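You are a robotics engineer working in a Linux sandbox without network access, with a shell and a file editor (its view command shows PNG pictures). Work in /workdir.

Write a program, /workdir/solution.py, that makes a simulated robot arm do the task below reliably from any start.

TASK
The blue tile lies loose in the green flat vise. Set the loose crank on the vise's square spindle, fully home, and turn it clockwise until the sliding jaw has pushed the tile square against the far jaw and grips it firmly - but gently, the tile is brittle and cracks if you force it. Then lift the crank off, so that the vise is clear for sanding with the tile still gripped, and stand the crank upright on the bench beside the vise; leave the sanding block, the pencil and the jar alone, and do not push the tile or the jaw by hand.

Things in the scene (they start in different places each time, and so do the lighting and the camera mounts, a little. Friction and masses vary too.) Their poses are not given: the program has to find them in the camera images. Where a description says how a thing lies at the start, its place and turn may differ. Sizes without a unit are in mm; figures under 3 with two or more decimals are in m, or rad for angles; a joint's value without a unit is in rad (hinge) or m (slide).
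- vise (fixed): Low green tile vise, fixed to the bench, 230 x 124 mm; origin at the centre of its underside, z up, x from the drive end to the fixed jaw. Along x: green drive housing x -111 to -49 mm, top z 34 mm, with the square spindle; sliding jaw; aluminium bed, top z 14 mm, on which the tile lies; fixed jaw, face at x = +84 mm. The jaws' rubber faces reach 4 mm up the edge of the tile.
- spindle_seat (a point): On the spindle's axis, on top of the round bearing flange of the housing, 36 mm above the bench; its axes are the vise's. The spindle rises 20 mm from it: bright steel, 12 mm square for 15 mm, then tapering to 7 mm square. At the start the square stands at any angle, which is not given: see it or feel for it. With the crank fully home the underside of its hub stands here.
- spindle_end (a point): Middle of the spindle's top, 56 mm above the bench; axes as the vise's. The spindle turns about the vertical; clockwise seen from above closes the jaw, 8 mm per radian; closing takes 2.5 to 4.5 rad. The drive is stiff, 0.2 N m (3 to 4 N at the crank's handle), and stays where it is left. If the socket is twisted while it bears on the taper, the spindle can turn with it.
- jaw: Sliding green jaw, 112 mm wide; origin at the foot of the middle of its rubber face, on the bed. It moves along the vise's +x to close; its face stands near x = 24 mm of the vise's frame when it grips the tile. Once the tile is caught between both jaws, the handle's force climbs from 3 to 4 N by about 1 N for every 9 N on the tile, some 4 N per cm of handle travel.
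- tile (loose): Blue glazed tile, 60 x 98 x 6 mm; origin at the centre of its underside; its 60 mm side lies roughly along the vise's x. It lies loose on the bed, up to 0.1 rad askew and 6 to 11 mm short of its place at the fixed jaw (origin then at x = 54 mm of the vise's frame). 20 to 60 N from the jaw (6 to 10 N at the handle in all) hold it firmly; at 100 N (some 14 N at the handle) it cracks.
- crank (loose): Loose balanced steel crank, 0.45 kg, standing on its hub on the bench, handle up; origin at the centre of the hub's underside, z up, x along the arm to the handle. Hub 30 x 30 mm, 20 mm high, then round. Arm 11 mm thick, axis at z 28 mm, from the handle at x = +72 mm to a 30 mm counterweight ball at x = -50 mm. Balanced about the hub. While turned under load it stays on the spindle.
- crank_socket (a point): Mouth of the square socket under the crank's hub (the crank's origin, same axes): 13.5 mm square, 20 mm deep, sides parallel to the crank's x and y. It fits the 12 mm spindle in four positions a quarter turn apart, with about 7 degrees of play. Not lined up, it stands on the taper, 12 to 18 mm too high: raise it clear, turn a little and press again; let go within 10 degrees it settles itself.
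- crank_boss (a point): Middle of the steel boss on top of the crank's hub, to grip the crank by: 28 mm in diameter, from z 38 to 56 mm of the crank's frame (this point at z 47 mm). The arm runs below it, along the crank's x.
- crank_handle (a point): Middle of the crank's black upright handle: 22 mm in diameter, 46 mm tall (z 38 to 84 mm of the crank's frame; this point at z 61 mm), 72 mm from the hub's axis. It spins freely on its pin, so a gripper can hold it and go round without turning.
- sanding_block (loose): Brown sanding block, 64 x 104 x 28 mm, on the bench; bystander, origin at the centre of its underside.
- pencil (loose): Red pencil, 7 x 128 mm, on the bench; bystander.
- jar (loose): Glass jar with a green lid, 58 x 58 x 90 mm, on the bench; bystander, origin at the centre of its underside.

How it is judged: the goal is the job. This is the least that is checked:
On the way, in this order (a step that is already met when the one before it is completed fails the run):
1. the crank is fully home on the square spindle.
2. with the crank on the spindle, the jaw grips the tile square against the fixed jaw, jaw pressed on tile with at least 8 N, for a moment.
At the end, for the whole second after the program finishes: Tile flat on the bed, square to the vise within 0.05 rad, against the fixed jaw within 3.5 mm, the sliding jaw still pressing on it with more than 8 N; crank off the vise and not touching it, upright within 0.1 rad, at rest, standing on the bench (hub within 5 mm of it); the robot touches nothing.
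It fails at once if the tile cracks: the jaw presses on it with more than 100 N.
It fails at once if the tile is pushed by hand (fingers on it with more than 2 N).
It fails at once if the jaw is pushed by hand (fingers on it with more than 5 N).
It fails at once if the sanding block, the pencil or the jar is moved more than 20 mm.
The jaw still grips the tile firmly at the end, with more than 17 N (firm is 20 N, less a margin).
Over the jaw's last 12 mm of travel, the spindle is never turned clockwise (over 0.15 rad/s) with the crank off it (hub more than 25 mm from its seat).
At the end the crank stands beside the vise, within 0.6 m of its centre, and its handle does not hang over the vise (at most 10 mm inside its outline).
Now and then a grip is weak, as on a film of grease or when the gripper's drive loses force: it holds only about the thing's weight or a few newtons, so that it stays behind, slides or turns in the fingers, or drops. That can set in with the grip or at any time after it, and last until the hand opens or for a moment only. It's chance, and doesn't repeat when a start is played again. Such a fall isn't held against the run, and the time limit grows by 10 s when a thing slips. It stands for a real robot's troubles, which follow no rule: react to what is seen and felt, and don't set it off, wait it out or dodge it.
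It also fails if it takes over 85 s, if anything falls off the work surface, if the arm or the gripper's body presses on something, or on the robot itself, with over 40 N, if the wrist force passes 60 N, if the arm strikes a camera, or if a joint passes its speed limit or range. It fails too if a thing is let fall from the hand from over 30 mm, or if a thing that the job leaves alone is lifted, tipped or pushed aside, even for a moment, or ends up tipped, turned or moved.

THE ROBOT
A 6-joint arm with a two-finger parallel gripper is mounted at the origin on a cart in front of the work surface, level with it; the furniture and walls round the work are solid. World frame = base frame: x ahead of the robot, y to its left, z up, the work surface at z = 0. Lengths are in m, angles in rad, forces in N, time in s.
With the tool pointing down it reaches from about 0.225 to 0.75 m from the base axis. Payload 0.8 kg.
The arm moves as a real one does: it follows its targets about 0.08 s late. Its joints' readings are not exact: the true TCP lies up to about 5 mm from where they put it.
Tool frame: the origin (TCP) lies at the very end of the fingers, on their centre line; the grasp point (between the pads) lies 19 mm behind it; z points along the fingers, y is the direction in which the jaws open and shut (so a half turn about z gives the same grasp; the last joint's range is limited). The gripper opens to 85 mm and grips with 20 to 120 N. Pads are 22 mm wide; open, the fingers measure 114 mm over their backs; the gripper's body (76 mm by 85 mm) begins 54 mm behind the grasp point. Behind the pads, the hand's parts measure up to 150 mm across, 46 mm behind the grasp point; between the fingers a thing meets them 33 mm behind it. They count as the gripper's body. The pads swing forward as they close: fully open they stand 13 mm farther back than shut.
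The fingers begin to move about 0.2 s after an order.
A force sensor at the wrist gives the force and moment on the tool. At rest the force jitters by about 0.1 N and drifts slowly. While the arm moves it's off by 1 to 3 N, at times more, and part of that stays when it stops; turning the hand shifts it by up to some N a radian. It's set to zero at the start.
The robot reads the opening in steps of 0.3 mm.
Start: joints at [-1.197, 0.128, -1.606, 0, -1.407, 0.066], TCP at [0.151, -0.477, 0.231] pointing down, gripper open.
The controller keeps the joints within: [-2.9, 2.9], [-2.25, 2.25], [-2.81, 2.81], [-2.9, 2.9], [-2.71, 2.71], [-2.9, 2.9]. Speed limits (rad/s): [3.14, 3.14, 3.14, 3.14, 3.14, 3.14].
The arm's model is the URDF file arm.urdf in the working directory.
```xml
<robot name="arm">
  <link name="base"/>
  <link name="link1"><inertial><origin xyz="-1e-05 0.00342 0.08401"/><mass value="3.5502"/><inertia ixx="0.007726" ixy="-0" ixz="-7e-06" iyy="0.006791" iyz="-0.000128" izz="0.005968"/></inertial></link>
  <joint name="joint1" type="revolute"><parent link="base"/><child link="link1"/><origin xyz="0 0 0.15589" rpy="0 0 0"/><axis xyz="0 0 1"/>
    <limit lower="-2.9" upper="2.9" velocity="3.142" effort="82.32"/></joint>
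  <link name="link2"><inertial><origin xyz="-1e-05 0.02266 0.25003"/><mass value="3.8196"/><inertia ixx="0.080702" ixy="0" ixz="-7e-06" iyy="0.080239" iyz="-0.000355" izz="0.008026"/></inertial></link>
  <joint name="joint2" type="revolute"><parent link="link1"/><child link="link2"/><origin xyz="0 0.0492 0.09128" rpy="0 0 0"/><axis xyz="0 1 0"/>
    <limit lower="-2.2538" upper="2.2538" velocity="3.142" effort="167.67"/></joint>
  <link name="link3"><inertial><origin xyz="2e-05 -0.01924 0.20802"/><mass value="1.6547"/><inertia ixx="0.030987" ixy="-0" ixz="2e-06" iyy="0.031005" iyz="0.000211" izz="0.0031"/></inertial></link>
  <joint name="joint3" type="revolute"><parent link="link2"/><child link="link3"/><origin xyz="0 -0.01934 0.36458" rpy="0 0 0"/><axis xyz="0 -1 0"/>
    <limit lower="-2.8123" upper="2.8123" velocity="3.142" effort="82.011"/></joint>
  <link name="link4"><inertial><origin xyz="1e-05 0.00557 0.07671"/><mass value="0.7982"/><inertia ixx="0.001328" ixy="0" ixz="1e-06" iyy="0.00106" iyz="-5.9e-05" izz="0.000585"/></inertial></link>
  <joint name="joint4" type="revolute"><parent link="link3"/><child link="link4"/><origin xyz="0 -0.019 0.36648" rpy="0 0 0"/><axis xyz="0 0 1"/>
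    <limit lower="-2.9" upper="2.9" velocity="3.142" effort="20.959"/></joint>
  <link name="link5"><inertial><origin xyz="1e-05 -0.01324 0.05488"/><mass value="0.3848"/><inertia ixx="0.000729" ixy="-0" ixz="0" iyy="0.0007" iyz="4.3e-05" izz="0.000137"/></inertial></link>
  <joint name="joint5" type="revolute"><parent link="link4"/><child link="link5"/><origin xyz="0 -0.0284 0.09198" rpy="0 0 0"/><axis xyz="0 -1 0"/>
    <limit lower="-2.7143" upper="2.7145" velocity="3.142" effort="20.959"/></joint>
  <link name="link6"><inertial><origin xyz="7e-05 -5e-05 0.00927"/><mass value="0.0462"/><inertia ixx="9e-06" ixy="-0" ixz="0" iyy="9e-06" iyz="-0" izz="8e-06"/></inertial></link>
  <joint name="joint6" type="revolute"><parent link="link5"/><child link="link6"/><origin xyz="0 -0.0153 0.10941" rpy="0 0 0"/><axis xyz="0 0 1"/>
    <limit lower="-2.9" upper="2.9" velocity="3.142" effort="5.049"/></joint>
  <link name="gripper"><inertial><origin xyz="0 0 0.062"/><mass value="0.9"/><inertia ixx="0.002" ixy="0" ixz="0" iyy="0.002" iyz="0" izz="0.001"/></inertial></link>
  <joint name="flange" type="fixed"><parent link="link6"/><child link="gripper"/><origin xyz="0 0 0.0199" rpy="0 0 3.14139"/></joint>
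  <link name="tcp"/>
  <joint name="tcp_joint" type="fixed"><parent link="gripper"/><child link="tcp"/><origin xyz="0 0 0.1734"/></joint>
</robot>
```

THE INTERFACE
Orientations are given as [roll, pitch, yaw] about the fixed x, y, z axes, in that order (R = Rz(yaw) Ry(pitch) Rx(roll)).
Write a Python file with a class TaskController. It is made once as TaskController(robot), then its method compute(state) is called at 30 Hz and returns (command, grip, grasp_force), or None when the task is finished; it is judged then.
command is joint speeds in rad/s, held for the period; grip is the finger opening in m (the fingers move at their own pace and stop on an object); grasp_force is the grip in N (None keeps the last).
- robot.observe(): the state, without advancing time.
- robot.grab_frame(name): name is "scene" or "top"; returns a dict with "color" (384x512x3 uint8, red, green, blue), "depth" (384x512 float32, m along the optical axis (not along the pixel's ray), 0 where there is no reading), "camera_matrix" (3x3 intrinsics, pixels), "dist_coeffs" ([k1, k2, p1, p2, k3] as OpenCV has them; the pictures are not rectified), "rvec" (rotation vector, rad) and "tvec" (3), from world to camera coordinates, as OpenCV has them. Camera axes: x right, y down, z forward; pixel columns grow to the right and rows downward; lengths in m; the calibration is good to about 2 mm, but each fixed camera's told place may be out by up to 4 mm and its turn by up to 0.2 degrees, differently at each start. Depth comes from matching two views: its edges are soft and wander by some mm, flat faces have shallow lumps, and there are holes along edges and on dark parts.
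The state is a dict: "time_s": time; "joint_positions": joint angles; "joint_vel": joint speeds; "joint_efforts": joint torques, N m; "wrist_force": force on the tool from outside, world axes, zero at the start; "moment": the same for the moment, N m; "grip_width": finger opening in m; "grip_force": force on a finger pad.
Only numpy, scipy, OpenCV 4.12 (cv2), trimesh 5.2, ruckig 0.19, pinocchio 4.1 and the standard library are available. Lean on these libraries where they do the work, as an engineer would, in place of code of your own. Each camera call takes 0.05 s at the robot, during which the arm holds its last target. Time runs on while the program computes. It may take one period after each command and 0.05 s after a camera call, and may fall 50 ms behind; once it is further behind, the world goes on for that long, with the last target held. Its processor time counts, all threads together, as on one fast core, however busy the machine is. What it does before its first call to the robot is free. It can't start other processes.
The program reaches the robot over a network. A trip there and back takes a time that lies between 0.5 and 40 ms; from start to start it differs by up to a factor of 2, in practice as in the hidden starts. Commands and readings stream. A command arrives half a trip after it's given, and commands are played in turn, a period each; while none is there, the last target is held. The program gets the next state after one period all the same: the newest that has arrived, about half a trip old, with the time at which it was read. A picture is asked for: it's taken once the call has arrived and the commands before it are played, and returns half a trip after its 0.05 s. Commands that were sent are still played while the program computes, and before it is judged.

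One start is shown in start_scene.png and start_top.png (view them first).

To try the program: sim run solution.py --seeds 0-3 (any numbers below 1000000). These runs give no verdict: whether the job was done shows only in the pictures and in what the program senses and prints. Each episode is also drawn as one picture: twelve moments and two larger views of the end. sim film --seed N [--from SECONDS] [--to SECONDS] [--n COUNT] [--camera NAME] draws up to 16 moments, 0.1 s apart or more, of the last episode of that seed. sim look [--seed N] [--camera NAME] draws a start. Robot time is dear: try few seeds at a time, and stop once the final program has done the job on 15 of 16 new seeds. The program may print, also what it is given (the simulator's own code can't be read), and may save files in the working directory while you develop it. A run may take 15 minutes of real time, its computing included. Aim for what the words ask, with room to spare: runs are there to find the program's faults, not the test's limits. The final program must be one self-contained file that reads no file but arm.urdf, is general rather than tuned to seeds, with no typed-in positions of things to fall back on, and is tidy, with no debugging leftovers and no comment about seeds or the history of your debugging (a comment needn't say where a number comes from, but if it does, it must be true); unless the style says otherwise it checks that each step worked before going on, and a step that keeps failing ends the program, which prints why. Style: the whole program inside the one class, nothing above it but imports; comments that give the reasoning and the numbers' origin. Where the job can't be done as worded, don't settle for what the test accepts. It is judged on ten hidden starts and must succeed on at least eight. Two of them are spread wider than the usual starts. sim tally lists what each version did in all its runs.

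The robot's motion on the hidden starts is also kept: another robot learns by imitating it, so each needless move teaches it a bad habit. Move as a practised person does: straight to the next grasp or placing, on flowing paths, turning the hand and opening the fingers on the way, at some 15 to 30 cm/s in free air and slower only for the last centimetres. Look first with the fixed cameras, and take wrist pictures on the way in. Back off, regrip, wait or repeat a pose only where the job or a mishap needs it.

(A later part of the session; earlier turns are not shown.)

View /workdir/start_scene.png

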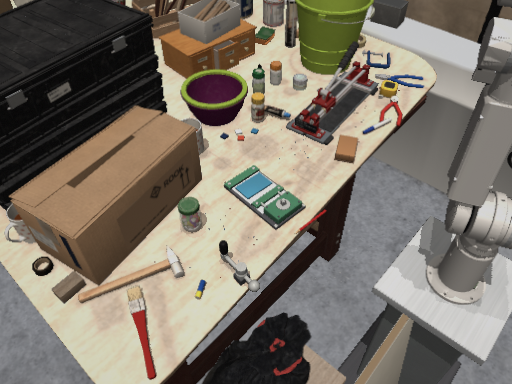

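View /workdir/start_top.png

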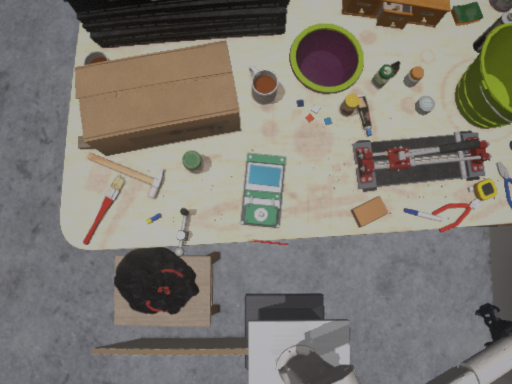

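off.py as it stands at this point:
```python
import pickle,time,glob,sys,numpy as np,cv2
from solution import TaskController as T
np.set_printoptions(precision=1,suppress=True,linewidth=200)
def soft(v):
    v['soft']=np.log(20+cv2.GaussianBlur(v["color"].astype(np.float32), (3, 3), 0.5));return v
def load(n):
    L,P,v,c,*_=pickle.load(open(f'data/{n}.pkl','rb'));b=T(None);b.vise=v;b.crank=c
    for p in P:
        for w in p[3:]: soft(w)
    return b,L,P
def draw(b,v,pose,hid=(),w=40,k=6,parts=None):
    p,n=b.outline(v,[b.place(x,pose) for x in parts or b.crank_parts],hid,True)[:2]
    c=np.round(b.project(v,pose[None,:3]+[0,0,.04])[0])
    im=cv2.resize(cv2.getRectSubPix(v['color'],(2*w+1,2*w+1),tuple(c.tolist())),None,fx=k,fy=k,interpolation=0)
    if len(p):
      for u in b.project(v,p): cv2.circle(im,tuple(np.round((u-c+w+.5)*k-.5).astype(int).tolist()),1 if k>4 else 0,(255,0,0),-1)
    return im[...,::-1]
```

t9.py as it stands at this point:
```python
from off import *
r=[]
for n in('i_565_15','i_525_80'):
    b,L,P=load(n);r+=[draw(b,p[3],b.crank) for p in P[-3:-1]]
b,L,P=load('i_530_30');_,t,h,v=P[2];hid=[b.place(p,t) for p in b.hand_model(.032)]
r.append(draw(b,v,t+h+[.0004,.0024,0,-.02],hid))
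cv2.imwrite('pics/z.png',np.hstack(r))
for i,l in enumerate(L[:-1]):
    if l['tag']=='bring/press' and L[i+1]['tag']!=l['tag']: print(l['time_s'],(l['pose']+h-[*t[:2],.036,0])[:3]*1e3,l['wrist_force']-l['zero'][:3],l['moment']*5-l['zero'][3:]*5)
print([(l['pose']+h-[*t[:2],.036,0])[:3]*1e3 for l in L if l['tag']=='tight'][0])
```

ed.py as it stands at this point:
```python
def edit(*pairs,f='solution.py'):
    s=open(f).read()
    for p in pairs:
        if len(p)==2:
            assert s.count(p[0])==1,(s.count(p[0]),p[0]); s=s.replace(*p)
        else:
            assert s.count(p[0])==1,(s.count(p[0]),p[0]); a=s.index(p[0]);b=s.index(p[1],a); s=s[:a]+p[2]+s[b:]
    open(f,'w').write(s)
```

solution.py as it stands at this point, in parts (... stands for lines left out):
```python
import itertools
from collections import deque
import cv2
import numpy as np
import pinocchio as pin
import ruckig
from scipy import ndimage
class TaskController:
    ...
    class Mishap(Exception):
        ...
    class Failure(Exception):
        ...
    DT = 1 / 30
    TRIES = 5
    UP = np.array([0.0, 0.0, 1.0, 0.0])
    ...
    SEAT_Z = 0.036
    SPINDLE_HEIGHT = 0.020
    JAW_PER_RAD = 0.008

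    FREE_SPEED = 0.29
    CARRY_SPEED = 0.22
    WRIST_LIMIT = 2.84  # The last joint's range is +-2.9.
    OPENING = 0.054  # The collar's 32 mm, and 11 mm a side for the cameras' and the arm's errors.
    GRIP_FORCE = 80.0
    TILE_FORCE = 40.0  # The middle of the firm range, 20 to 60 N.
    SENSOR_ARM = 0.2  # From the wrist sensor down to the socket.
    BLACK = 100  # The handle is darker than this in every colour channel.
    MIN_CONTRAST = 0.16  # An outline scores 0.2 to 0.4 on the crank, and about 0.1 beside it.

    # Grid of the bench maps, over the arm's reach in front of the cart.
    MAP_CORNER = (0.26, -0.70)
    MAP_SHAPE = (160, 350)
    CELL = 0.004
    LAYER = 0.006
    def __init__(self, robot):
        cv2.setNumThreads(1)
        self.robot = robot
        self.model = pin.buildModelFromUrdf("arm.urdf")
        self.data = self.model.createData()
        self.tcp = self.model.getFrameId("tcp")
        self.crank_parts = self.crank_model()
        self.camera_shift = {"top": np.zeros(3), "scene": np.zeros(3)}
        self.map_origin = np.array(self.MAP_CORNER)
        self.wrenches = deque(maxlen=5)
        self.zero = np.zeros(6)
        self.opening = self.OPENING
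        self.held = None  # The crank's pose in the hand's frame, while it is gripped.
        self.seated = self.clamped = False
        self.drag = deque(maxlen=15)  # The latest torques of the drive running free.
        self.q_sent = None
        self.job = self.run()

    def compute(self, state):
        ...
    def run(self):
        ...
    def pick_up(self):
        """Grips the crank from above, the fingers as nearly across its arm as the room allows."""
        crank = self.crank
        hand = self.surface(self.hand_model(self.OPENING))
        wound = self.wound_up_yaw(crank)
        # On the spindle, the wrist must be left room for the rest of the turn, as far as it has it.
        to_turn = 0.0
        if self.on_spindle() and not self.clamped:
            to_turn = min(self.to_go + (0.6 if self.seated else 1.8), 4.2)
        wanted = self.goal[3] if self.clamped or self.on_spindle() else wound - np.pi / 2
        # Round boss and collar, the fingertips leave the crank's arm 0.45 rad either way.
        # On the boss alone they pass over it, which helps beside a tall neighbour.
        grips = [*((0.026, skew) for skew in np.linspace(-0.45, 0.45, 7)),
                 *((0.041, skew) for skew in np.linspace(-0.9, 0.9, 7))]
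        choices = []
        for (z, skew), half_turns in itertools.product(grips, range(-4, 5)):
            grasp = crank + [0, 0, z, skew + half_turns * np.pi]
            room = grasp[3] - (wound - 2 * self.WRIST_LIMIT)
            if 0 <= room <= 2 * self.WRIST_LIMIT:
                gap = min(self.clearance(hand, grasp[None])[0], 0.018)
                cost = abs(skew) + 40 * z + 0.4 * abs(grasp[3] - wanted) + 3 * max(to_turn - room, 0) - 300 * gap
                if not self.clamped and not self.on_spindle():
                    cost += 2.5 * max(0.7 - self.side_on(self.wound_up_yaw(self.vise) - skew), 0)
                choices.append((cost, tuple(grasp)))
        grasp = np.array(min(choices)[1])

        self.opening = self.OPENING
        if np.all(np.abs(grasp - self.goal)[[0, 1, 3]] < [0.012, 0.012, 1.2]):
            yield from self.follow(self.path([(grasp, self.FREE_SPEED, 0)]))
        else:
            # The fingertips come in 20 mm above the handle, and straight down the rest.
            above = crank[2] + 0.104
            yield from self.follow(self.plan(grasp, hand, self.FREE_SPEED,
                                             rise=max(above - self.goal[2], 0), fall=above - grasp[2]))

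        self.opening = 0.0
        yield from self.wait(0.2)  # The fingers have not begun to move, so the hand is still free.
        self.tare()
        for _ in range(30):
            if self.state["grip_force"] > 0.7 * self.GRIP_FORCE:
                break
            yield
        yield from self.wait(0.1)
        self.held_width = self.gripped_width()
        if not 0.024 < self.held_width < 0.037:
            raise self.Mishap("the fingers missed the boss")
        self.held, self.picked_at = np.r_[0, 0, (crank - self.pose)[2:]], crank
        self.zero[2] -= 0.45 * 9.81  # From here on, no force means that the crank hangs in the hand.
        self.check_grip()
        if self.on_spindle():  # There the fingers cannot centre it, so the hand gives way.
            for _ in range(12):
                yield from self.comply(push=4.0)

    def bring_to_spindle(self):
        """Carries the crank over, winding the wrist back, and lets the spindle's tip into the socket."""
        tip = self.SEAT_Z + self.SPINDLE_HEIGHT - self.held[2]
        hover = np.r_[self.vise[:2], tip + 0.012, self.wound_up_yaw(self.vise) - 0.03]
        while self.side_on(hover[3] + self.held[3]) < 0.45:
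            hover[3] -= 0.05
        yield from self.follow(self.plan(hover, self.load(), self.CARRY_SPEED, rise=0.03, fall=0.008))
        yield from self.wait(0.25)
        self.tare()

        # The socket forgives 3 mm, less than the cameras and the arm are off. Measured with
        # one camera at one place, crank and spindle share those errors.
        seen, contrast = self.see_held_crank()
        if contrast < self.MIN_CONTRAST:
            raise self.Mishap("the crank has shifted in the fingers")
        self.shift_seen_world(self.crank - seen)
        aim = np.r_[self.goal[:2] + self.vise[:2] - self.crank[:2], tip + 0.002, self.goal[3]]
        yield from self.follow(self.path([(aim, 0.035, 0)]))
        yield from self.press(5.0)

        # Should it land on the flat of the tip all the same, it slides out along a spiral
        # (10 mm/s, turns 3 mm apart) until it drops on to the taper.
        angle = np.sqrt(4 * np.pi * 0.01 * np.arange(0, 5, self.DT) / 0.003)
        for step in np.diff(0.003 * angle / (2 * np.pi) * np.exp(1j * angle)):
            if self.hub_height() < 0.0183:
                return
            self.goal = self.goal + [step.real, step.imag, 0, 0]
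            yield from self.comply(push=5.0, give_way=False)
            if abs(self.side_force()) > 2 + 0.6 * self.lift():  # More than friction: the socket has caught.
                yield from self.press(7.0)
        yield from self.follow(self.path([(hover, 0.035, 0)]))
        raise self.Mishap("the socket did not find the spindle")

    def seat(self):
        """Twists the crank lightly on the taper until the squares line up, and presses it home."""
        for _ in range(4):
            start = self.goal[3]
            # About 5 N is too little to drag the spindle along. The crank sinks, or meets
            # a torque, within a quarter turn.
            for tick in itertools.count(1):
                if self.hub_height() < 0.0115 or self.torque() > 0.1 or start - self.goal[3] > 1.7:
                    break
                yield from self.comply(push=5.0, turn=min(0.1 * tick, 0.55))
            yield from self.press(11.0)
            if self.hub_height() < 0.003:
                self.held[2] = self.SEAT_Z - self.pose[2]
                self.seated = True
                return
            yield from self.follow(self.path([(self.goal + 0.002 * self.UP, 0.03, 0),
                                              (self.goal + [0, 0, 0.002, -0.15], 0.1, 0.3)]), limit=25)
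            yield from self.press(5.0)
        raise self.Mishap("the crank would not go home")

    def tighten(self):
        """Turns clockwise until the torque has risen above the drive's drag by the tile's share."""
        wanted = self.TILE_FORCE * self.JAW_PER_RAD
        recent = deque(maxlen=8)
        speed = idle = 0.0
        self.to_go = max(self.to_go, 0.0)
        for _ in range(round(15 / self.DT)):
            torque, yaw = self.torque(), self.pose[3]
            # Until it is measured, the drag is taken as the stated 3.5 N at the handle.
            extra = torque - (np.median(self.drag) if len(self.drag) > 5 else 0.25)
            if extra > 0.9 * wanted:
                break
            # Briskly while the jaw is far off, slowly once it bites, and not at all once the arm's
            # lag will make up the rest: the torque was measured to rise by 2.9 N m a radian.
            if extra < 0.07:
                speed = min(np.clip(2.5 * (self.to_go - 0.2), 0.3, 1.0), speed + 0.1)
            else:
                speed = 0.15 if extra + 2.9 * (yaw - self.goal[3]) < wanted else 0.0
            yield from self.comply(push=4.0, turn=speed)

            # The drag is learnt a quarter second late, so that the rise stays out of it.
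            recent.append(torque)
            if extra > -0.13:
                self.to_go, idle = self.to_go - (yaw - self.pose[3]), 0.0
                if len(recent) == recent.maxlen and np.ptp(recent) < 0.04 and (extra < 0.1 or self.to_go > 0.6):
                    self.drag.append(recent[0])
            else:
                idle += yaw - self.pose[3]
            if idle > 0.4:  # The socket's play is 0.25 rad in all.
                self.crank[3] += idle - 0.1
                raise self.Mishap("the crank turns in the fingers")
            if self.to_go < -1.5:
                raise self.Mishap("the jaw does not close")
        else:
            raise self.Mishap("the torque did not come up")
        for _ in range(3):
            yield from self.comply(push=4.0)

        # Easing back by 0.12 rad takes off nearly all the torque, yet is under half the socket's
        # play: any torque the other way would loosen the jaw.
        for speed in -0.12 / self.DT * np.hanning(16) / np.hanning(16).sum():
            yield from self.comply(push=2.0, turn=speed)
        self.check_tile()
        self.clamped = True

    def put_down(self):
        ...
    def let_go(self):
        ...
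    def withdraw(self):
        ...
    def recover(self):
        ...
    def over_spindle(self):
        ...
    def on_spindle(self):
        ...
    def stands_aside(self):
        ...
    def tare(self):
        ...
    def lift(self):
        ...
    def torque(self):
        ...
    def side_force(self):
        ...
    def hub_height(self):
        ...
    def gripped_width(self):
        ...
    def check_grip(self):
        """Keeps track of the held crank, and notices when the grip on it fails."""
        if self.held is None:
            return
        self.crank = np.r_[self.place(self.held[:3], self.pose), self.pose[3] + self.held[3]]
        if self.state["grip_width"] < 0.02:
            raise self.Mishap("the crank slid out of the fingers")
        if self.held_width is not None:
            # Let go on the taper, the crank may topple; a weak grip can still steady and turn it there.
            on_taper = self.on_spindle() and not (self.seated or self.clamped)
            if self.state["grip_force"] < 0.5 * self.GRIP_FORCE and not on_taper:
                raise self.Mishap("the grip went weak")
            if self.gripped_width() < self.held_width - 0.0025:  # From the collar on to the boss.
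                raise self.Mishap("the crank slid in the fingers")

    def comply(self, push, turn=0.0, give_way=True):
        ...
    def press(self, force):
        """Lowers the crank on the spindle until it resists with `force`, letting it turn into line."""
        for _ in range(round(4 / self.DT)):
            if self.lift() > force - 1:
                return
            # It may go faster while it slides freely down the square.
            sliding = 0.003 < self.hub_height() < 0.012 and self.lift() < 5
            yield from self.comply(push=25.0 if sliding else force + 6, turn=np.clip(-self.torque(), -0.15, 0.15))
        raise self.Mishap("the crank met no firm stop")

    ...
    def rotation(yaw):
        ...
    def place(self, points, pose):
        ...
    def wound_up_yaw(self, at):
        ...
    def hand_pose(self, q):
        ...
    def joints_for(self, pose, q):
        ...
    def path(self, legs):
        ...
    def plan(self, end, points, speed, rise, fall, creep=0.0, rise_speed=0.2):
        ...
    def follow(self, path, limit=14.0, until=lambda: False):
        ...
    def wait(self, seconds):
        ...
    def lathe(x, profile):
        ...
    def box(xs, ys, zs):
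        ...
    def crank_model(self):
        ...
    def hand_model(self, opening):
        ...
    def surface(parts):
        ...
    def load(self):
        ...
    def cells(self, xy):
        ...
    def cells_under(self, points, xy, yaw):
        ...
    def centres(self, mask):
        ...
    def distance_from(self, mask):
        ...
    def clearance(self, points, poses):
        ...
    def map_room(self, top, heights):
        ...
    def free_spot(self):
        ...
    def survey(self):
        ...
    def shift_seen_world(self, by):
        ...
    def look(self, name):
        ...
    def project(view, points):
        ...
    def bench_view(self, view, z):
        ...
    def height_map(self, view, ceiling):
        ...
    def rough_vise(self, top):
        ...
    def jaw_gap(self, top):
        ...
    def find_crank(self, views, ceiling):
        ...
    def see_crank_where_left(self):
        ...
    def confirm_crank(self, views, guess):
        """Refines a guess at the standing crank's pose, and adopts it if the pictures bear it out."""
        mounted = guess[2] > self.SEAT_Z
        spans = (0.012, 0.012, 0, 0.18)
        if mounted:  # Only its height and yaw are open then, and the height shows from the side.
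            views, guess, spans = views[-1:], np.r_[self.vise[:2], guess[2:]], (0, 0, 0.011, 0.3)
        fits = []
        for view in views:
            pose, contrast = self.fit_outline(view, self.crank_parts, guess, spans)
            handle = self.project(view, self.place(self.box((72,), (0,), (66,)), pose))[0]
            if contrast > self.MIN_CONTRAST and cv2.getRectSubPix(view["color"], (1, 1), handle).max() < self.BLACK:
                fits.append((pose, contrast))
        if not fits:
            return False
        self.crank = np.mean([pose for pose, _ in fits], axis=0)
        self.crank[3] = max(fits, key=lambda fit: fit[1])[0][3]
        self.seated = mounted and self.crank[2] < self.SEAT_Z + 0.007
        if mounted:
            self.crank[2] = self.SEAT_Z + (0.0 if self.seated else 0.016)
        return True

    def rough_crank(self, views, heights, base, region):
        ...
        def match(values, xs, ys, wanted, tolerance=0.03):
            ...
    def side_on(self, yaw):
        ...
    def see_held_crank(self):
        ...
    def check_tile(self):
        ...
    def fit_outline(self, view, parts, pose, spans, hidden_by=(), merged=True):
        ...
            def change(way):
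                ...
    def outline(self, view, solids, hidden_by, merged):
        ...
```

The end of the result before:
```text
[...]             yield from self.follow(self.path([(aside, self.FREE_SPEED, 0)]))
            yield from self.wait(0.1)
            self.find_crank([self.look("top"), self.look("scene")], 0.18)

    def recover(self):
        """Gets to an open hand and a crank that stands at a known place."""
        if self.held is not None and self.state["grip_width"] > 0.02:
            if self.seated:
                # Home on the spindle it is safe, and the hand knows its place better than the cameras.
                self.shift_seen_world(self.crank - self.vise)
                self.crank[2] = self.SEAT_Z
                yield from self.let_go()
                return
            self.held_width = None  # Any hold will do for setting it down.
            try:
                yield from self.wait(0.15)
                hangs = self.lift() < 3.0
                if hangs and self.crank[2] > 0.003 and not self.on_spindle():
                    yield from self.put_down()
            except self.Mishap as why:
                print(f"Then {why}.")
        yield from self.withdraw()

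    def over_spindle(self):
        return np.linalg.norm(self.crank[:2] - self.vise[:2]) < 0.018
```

```bash
cd /workdir; cat > t9.py <<'E'
from off import *
r=[]
b,L,P=load('r_555_195')
for _,t,h,v in P:
    if _.startswith('bring'):
        hid=[b.place(p,t) for p in b.hand_model(.032)];e,q=b.fit_outline(v,b.crank_parts,t+h,(.013,.013,0,0),hid);r.append(draw(b,v,e,hid));print((e-t-h)*1e3,q)
        e,q=b.fit_outline(v,b.crank_parts,t+h,(.016,.016,0,.2),hid);r.append(draw(b,v,e,hid));print((e-t-h)*1e3,q)
print([(round(l['time_s'],1),l['grip_width']) for l in L[::45]])
cv2.imwrite('pics/z.png',np.hstack(r))
E
python t9.py; python pl.py r_555_195:4:28 r_510_-70:8:28
```

View /workdir/pics/z.png

View /workdir/pics/p.png

```text
[-8.9  1.7  0.   0. ] 0.18605103
[-10.8   3.2   0.   48.1] 0.22496812
[-2.6 -2.1  0.   0. ] 0.2504903
[-2.6 -2.7  0.   6.6] 0.25522402
[(0.0, 0.085484), (1.9, 0.05396), (3.4, 0.05396), (4.9, 0.028684), (6.4, 0.026696), (8.0, 0.026696), (9.5, 0.026696), (11.0, 0.026696), (12.5, 0.026696), (14.0, 0.026696), (15.5, 0.026696), (17.0, 0.026696), (18.5, 0.05396), (20.1, 0.05396), (21.6, 0.0284), (23.1, 0.0284), (24.6, 0.0284), (26.1, 0.0284), (27.6, 0.0284), (29.1, 0.0284), (30.6, 0.0284), (32.1, 0.0284), (33.7, 0.0284), (35.2, 0.0284), (36.7, 0.05396)]
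```

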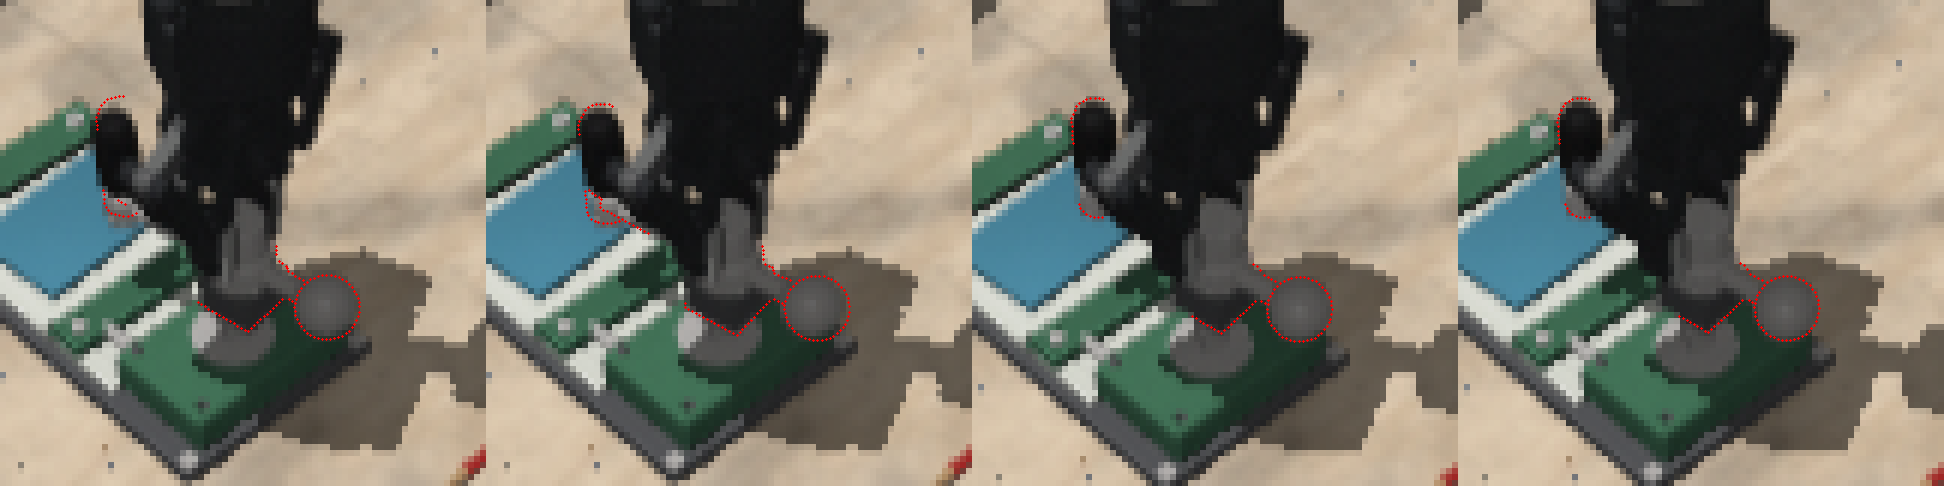

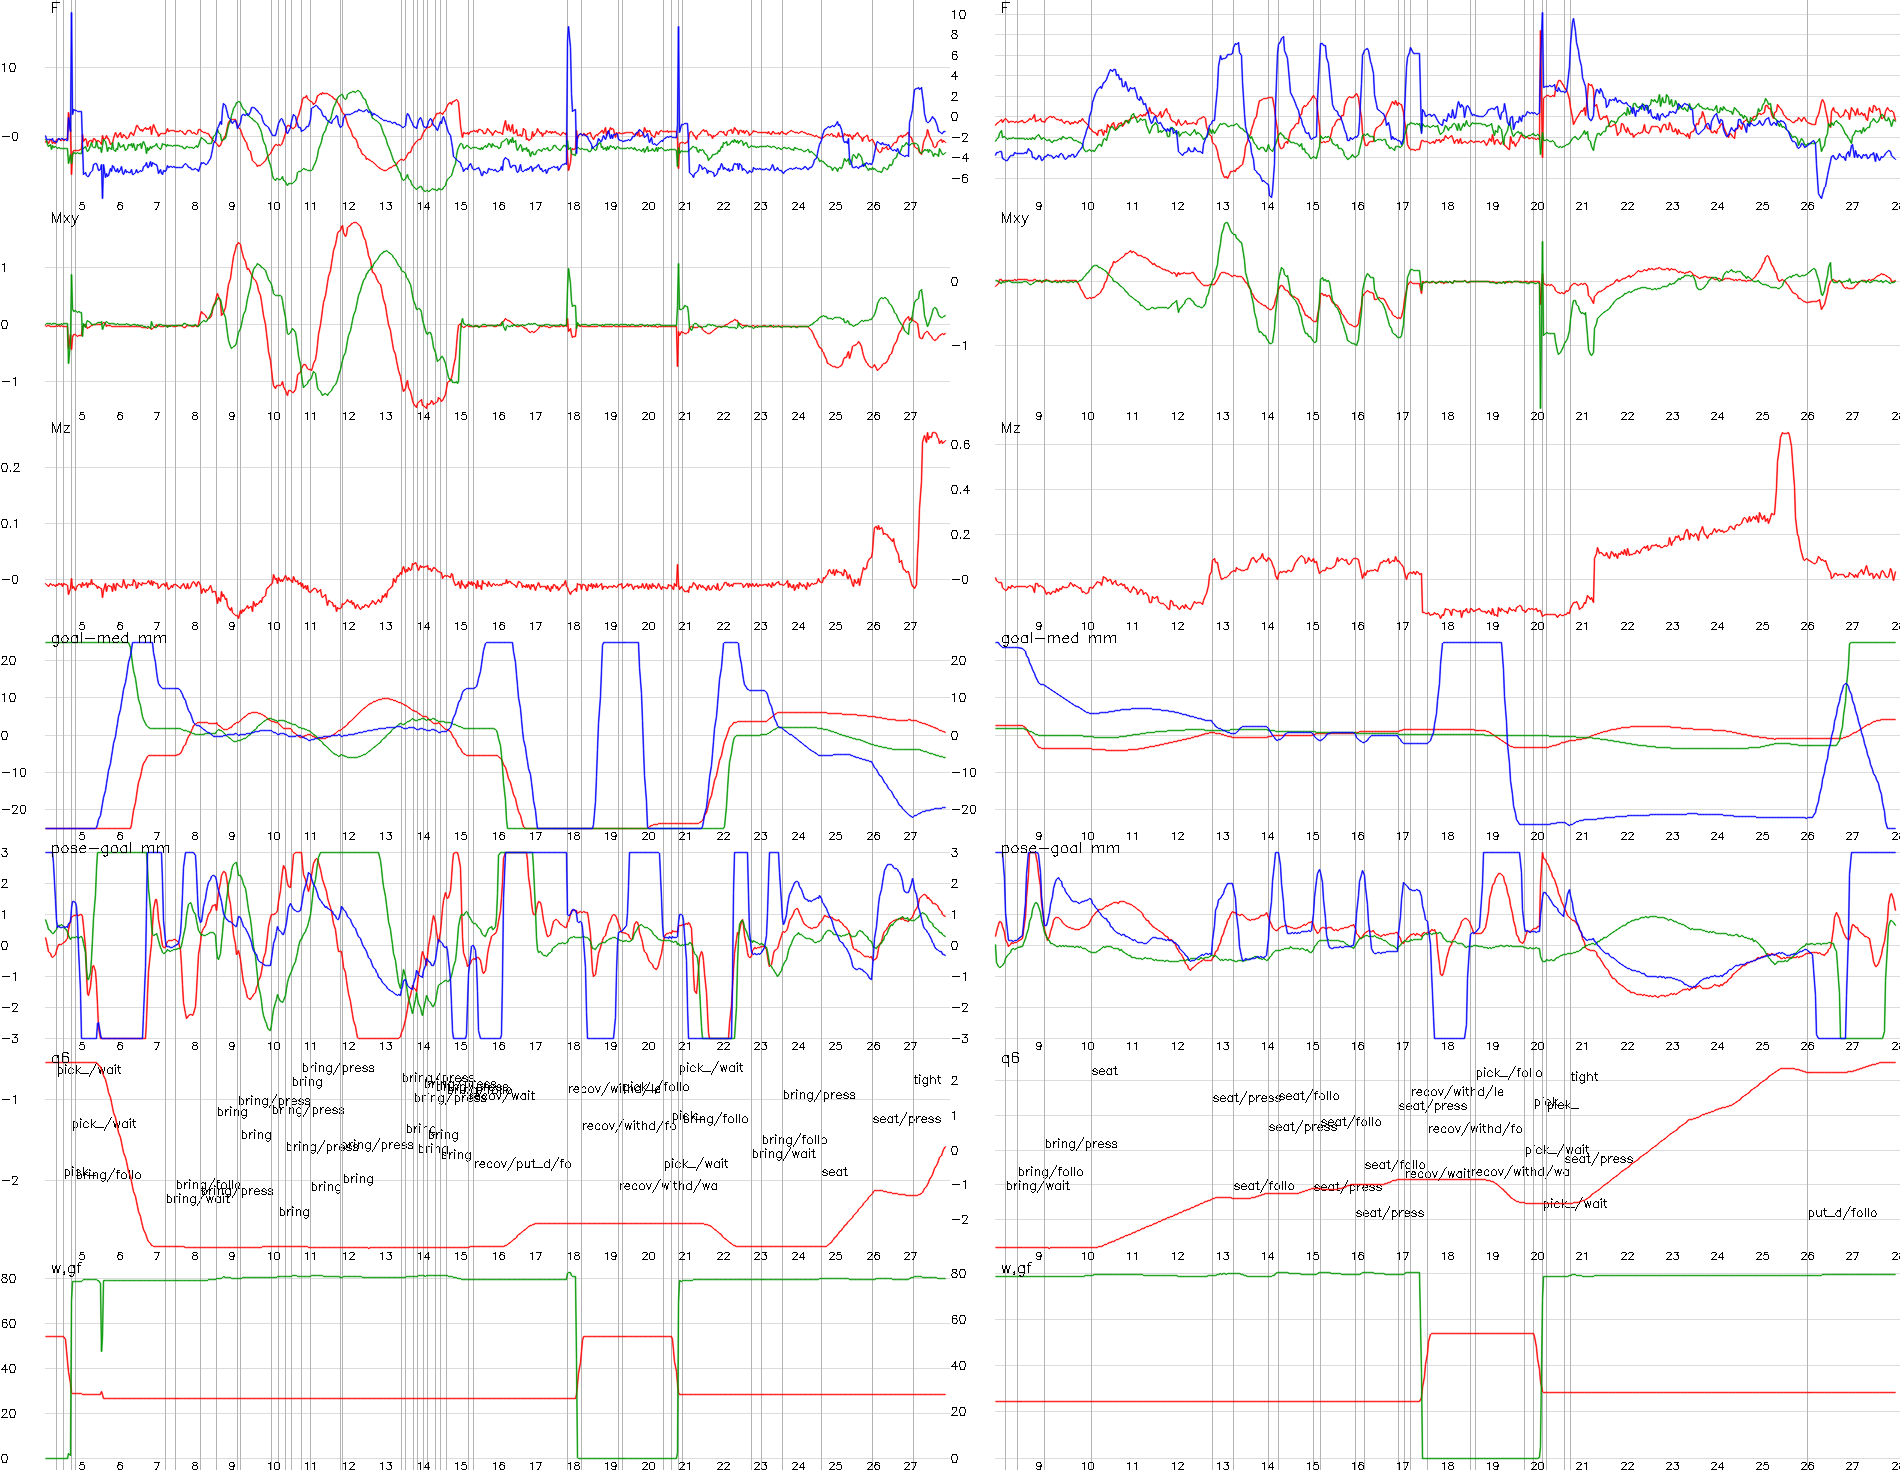

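```bash
cd /workdir; python - <<'E'
from ed import edit
edit(
("< 0.5 * self.GRIP_FORCE and not on_taper","< 0.75 * self.GRIP_FORCE and not on_taper"),
("> 0.7 * self.GRIP_FORCE:","> 0.8 * self.GRIP_FORCE:"),
("self.held_width - 0.0025:  # From the collar on to the boss.","self.held_width - 0.0014:  # Off the collar, towards the boss."),
('''        for step in np.diff(0.003''','''        catches = []
        for step in np.diff(0.003'''),
('''                yield from self.press(7.0)
''','''                catches.append(self.side_force())
                yield from self.press(7.0)
                if np.abs(np.angle(np.array(catches) / catches[-1])).max() > 2.3:
                    # Caught from opposite sides, it is on the taper, and hangs lower than was thought.
                    self.held[2] -= self.hub_height() - self.ON_TAPER
'''),
("(0.0 if self.seated else 0.016)","(0.0 if self.seated else self.ON_TAPER)"),
("    SENSOR_ARM =","    ON_TAPER = 0.016  # How high above its seat the hub stands when the squares are not lined up.\n    SENSOR_ARM ="),
("or self.torque() > 0.1 or","or self.torque() > 0.07 or"),
('''                yield from self.comply(push=5.0, turn=min''','''                self.zero[5] += 0.08 * self.torque()  # The sensor drifts with the turn; only a jump counts.
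                yield from self.comply(push=5.0, turn=min'''),
('''            if self.lift() > force - 1:
                return
''','''            # Short of the seat, a stop under torque is only friction on the square's flanks.
            if self.lift() > force - 1 and (abs(self.torque()) < 0.05 or self.hub_height() < 0.003):
                return
'''),
("turn=np.clip(-self.torque(), -0.15, 0.15))","turn=np.clip(-1.5 * self.torque(), -0.3, 0.15))"),
("if extra < 0.07:","if extra < 0.08:"),("deque(maxlen=15)","deque(maxlen=9)"),("np.ptp(recent) < 0.04","np.ptp(recent) < 0.05"),
)
E
cat > t11.py <<'E'
from off import *
r=[];im=np.full((900,1900,3),255,np.uint8)
for k,f in enumerate(sorted(glob.glob('data/r_*'))[:16]):
    b,L,P=load(f[5:-4]);v=P[-1][3];c=np.round(b.project(v,((b.vise+b.crank)/2)[None,:3]+[.02,0,.02])[0])
    r.append(cv2.resize(cv2.getRectSubPix(v['color'],(161,121),tuple(c.tolist())),None,fx=3,fy=3,interpolation=cv2.INTER_CUBIC)[...,::-1])
    X=np.array([l['pose'] for l in L]);t=np.array([l['time_s'] for l in L])
    if k<6:
        col=[(0,0,255),(0,150,0),(255,0,0),(0,150,200),(200,0,200),(0,0,0)][k]
        cv2.polylines(im,[np.c_[1000-X[:,1]*1800,480-X[:,2]*1800].astype(np.int32)],False,col,1,cv2.LINE_AA)
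        if k<2: cv2.polylines(im,[np.c_[t[2:]*65,890-np.linalg.norm(X[2:,:3]-X[:-2,:3],axis=1)/(t[2:]-t[:-2])*1000].astype(np.int32)],False,col,1,cv2.LINE_AA)
im[480]=0
while len(r)<16:r.append(r[0]*0)
cv2.imwrite('pics/z.png',np.vstack([np.hstack(r[i:i+4]) for i in range(0,16,4)]));cv2.imwrite('pics/p.png',im)
E
python t11.py
```

View /workdir/pics/z.png

View /workdir/pics/p.png

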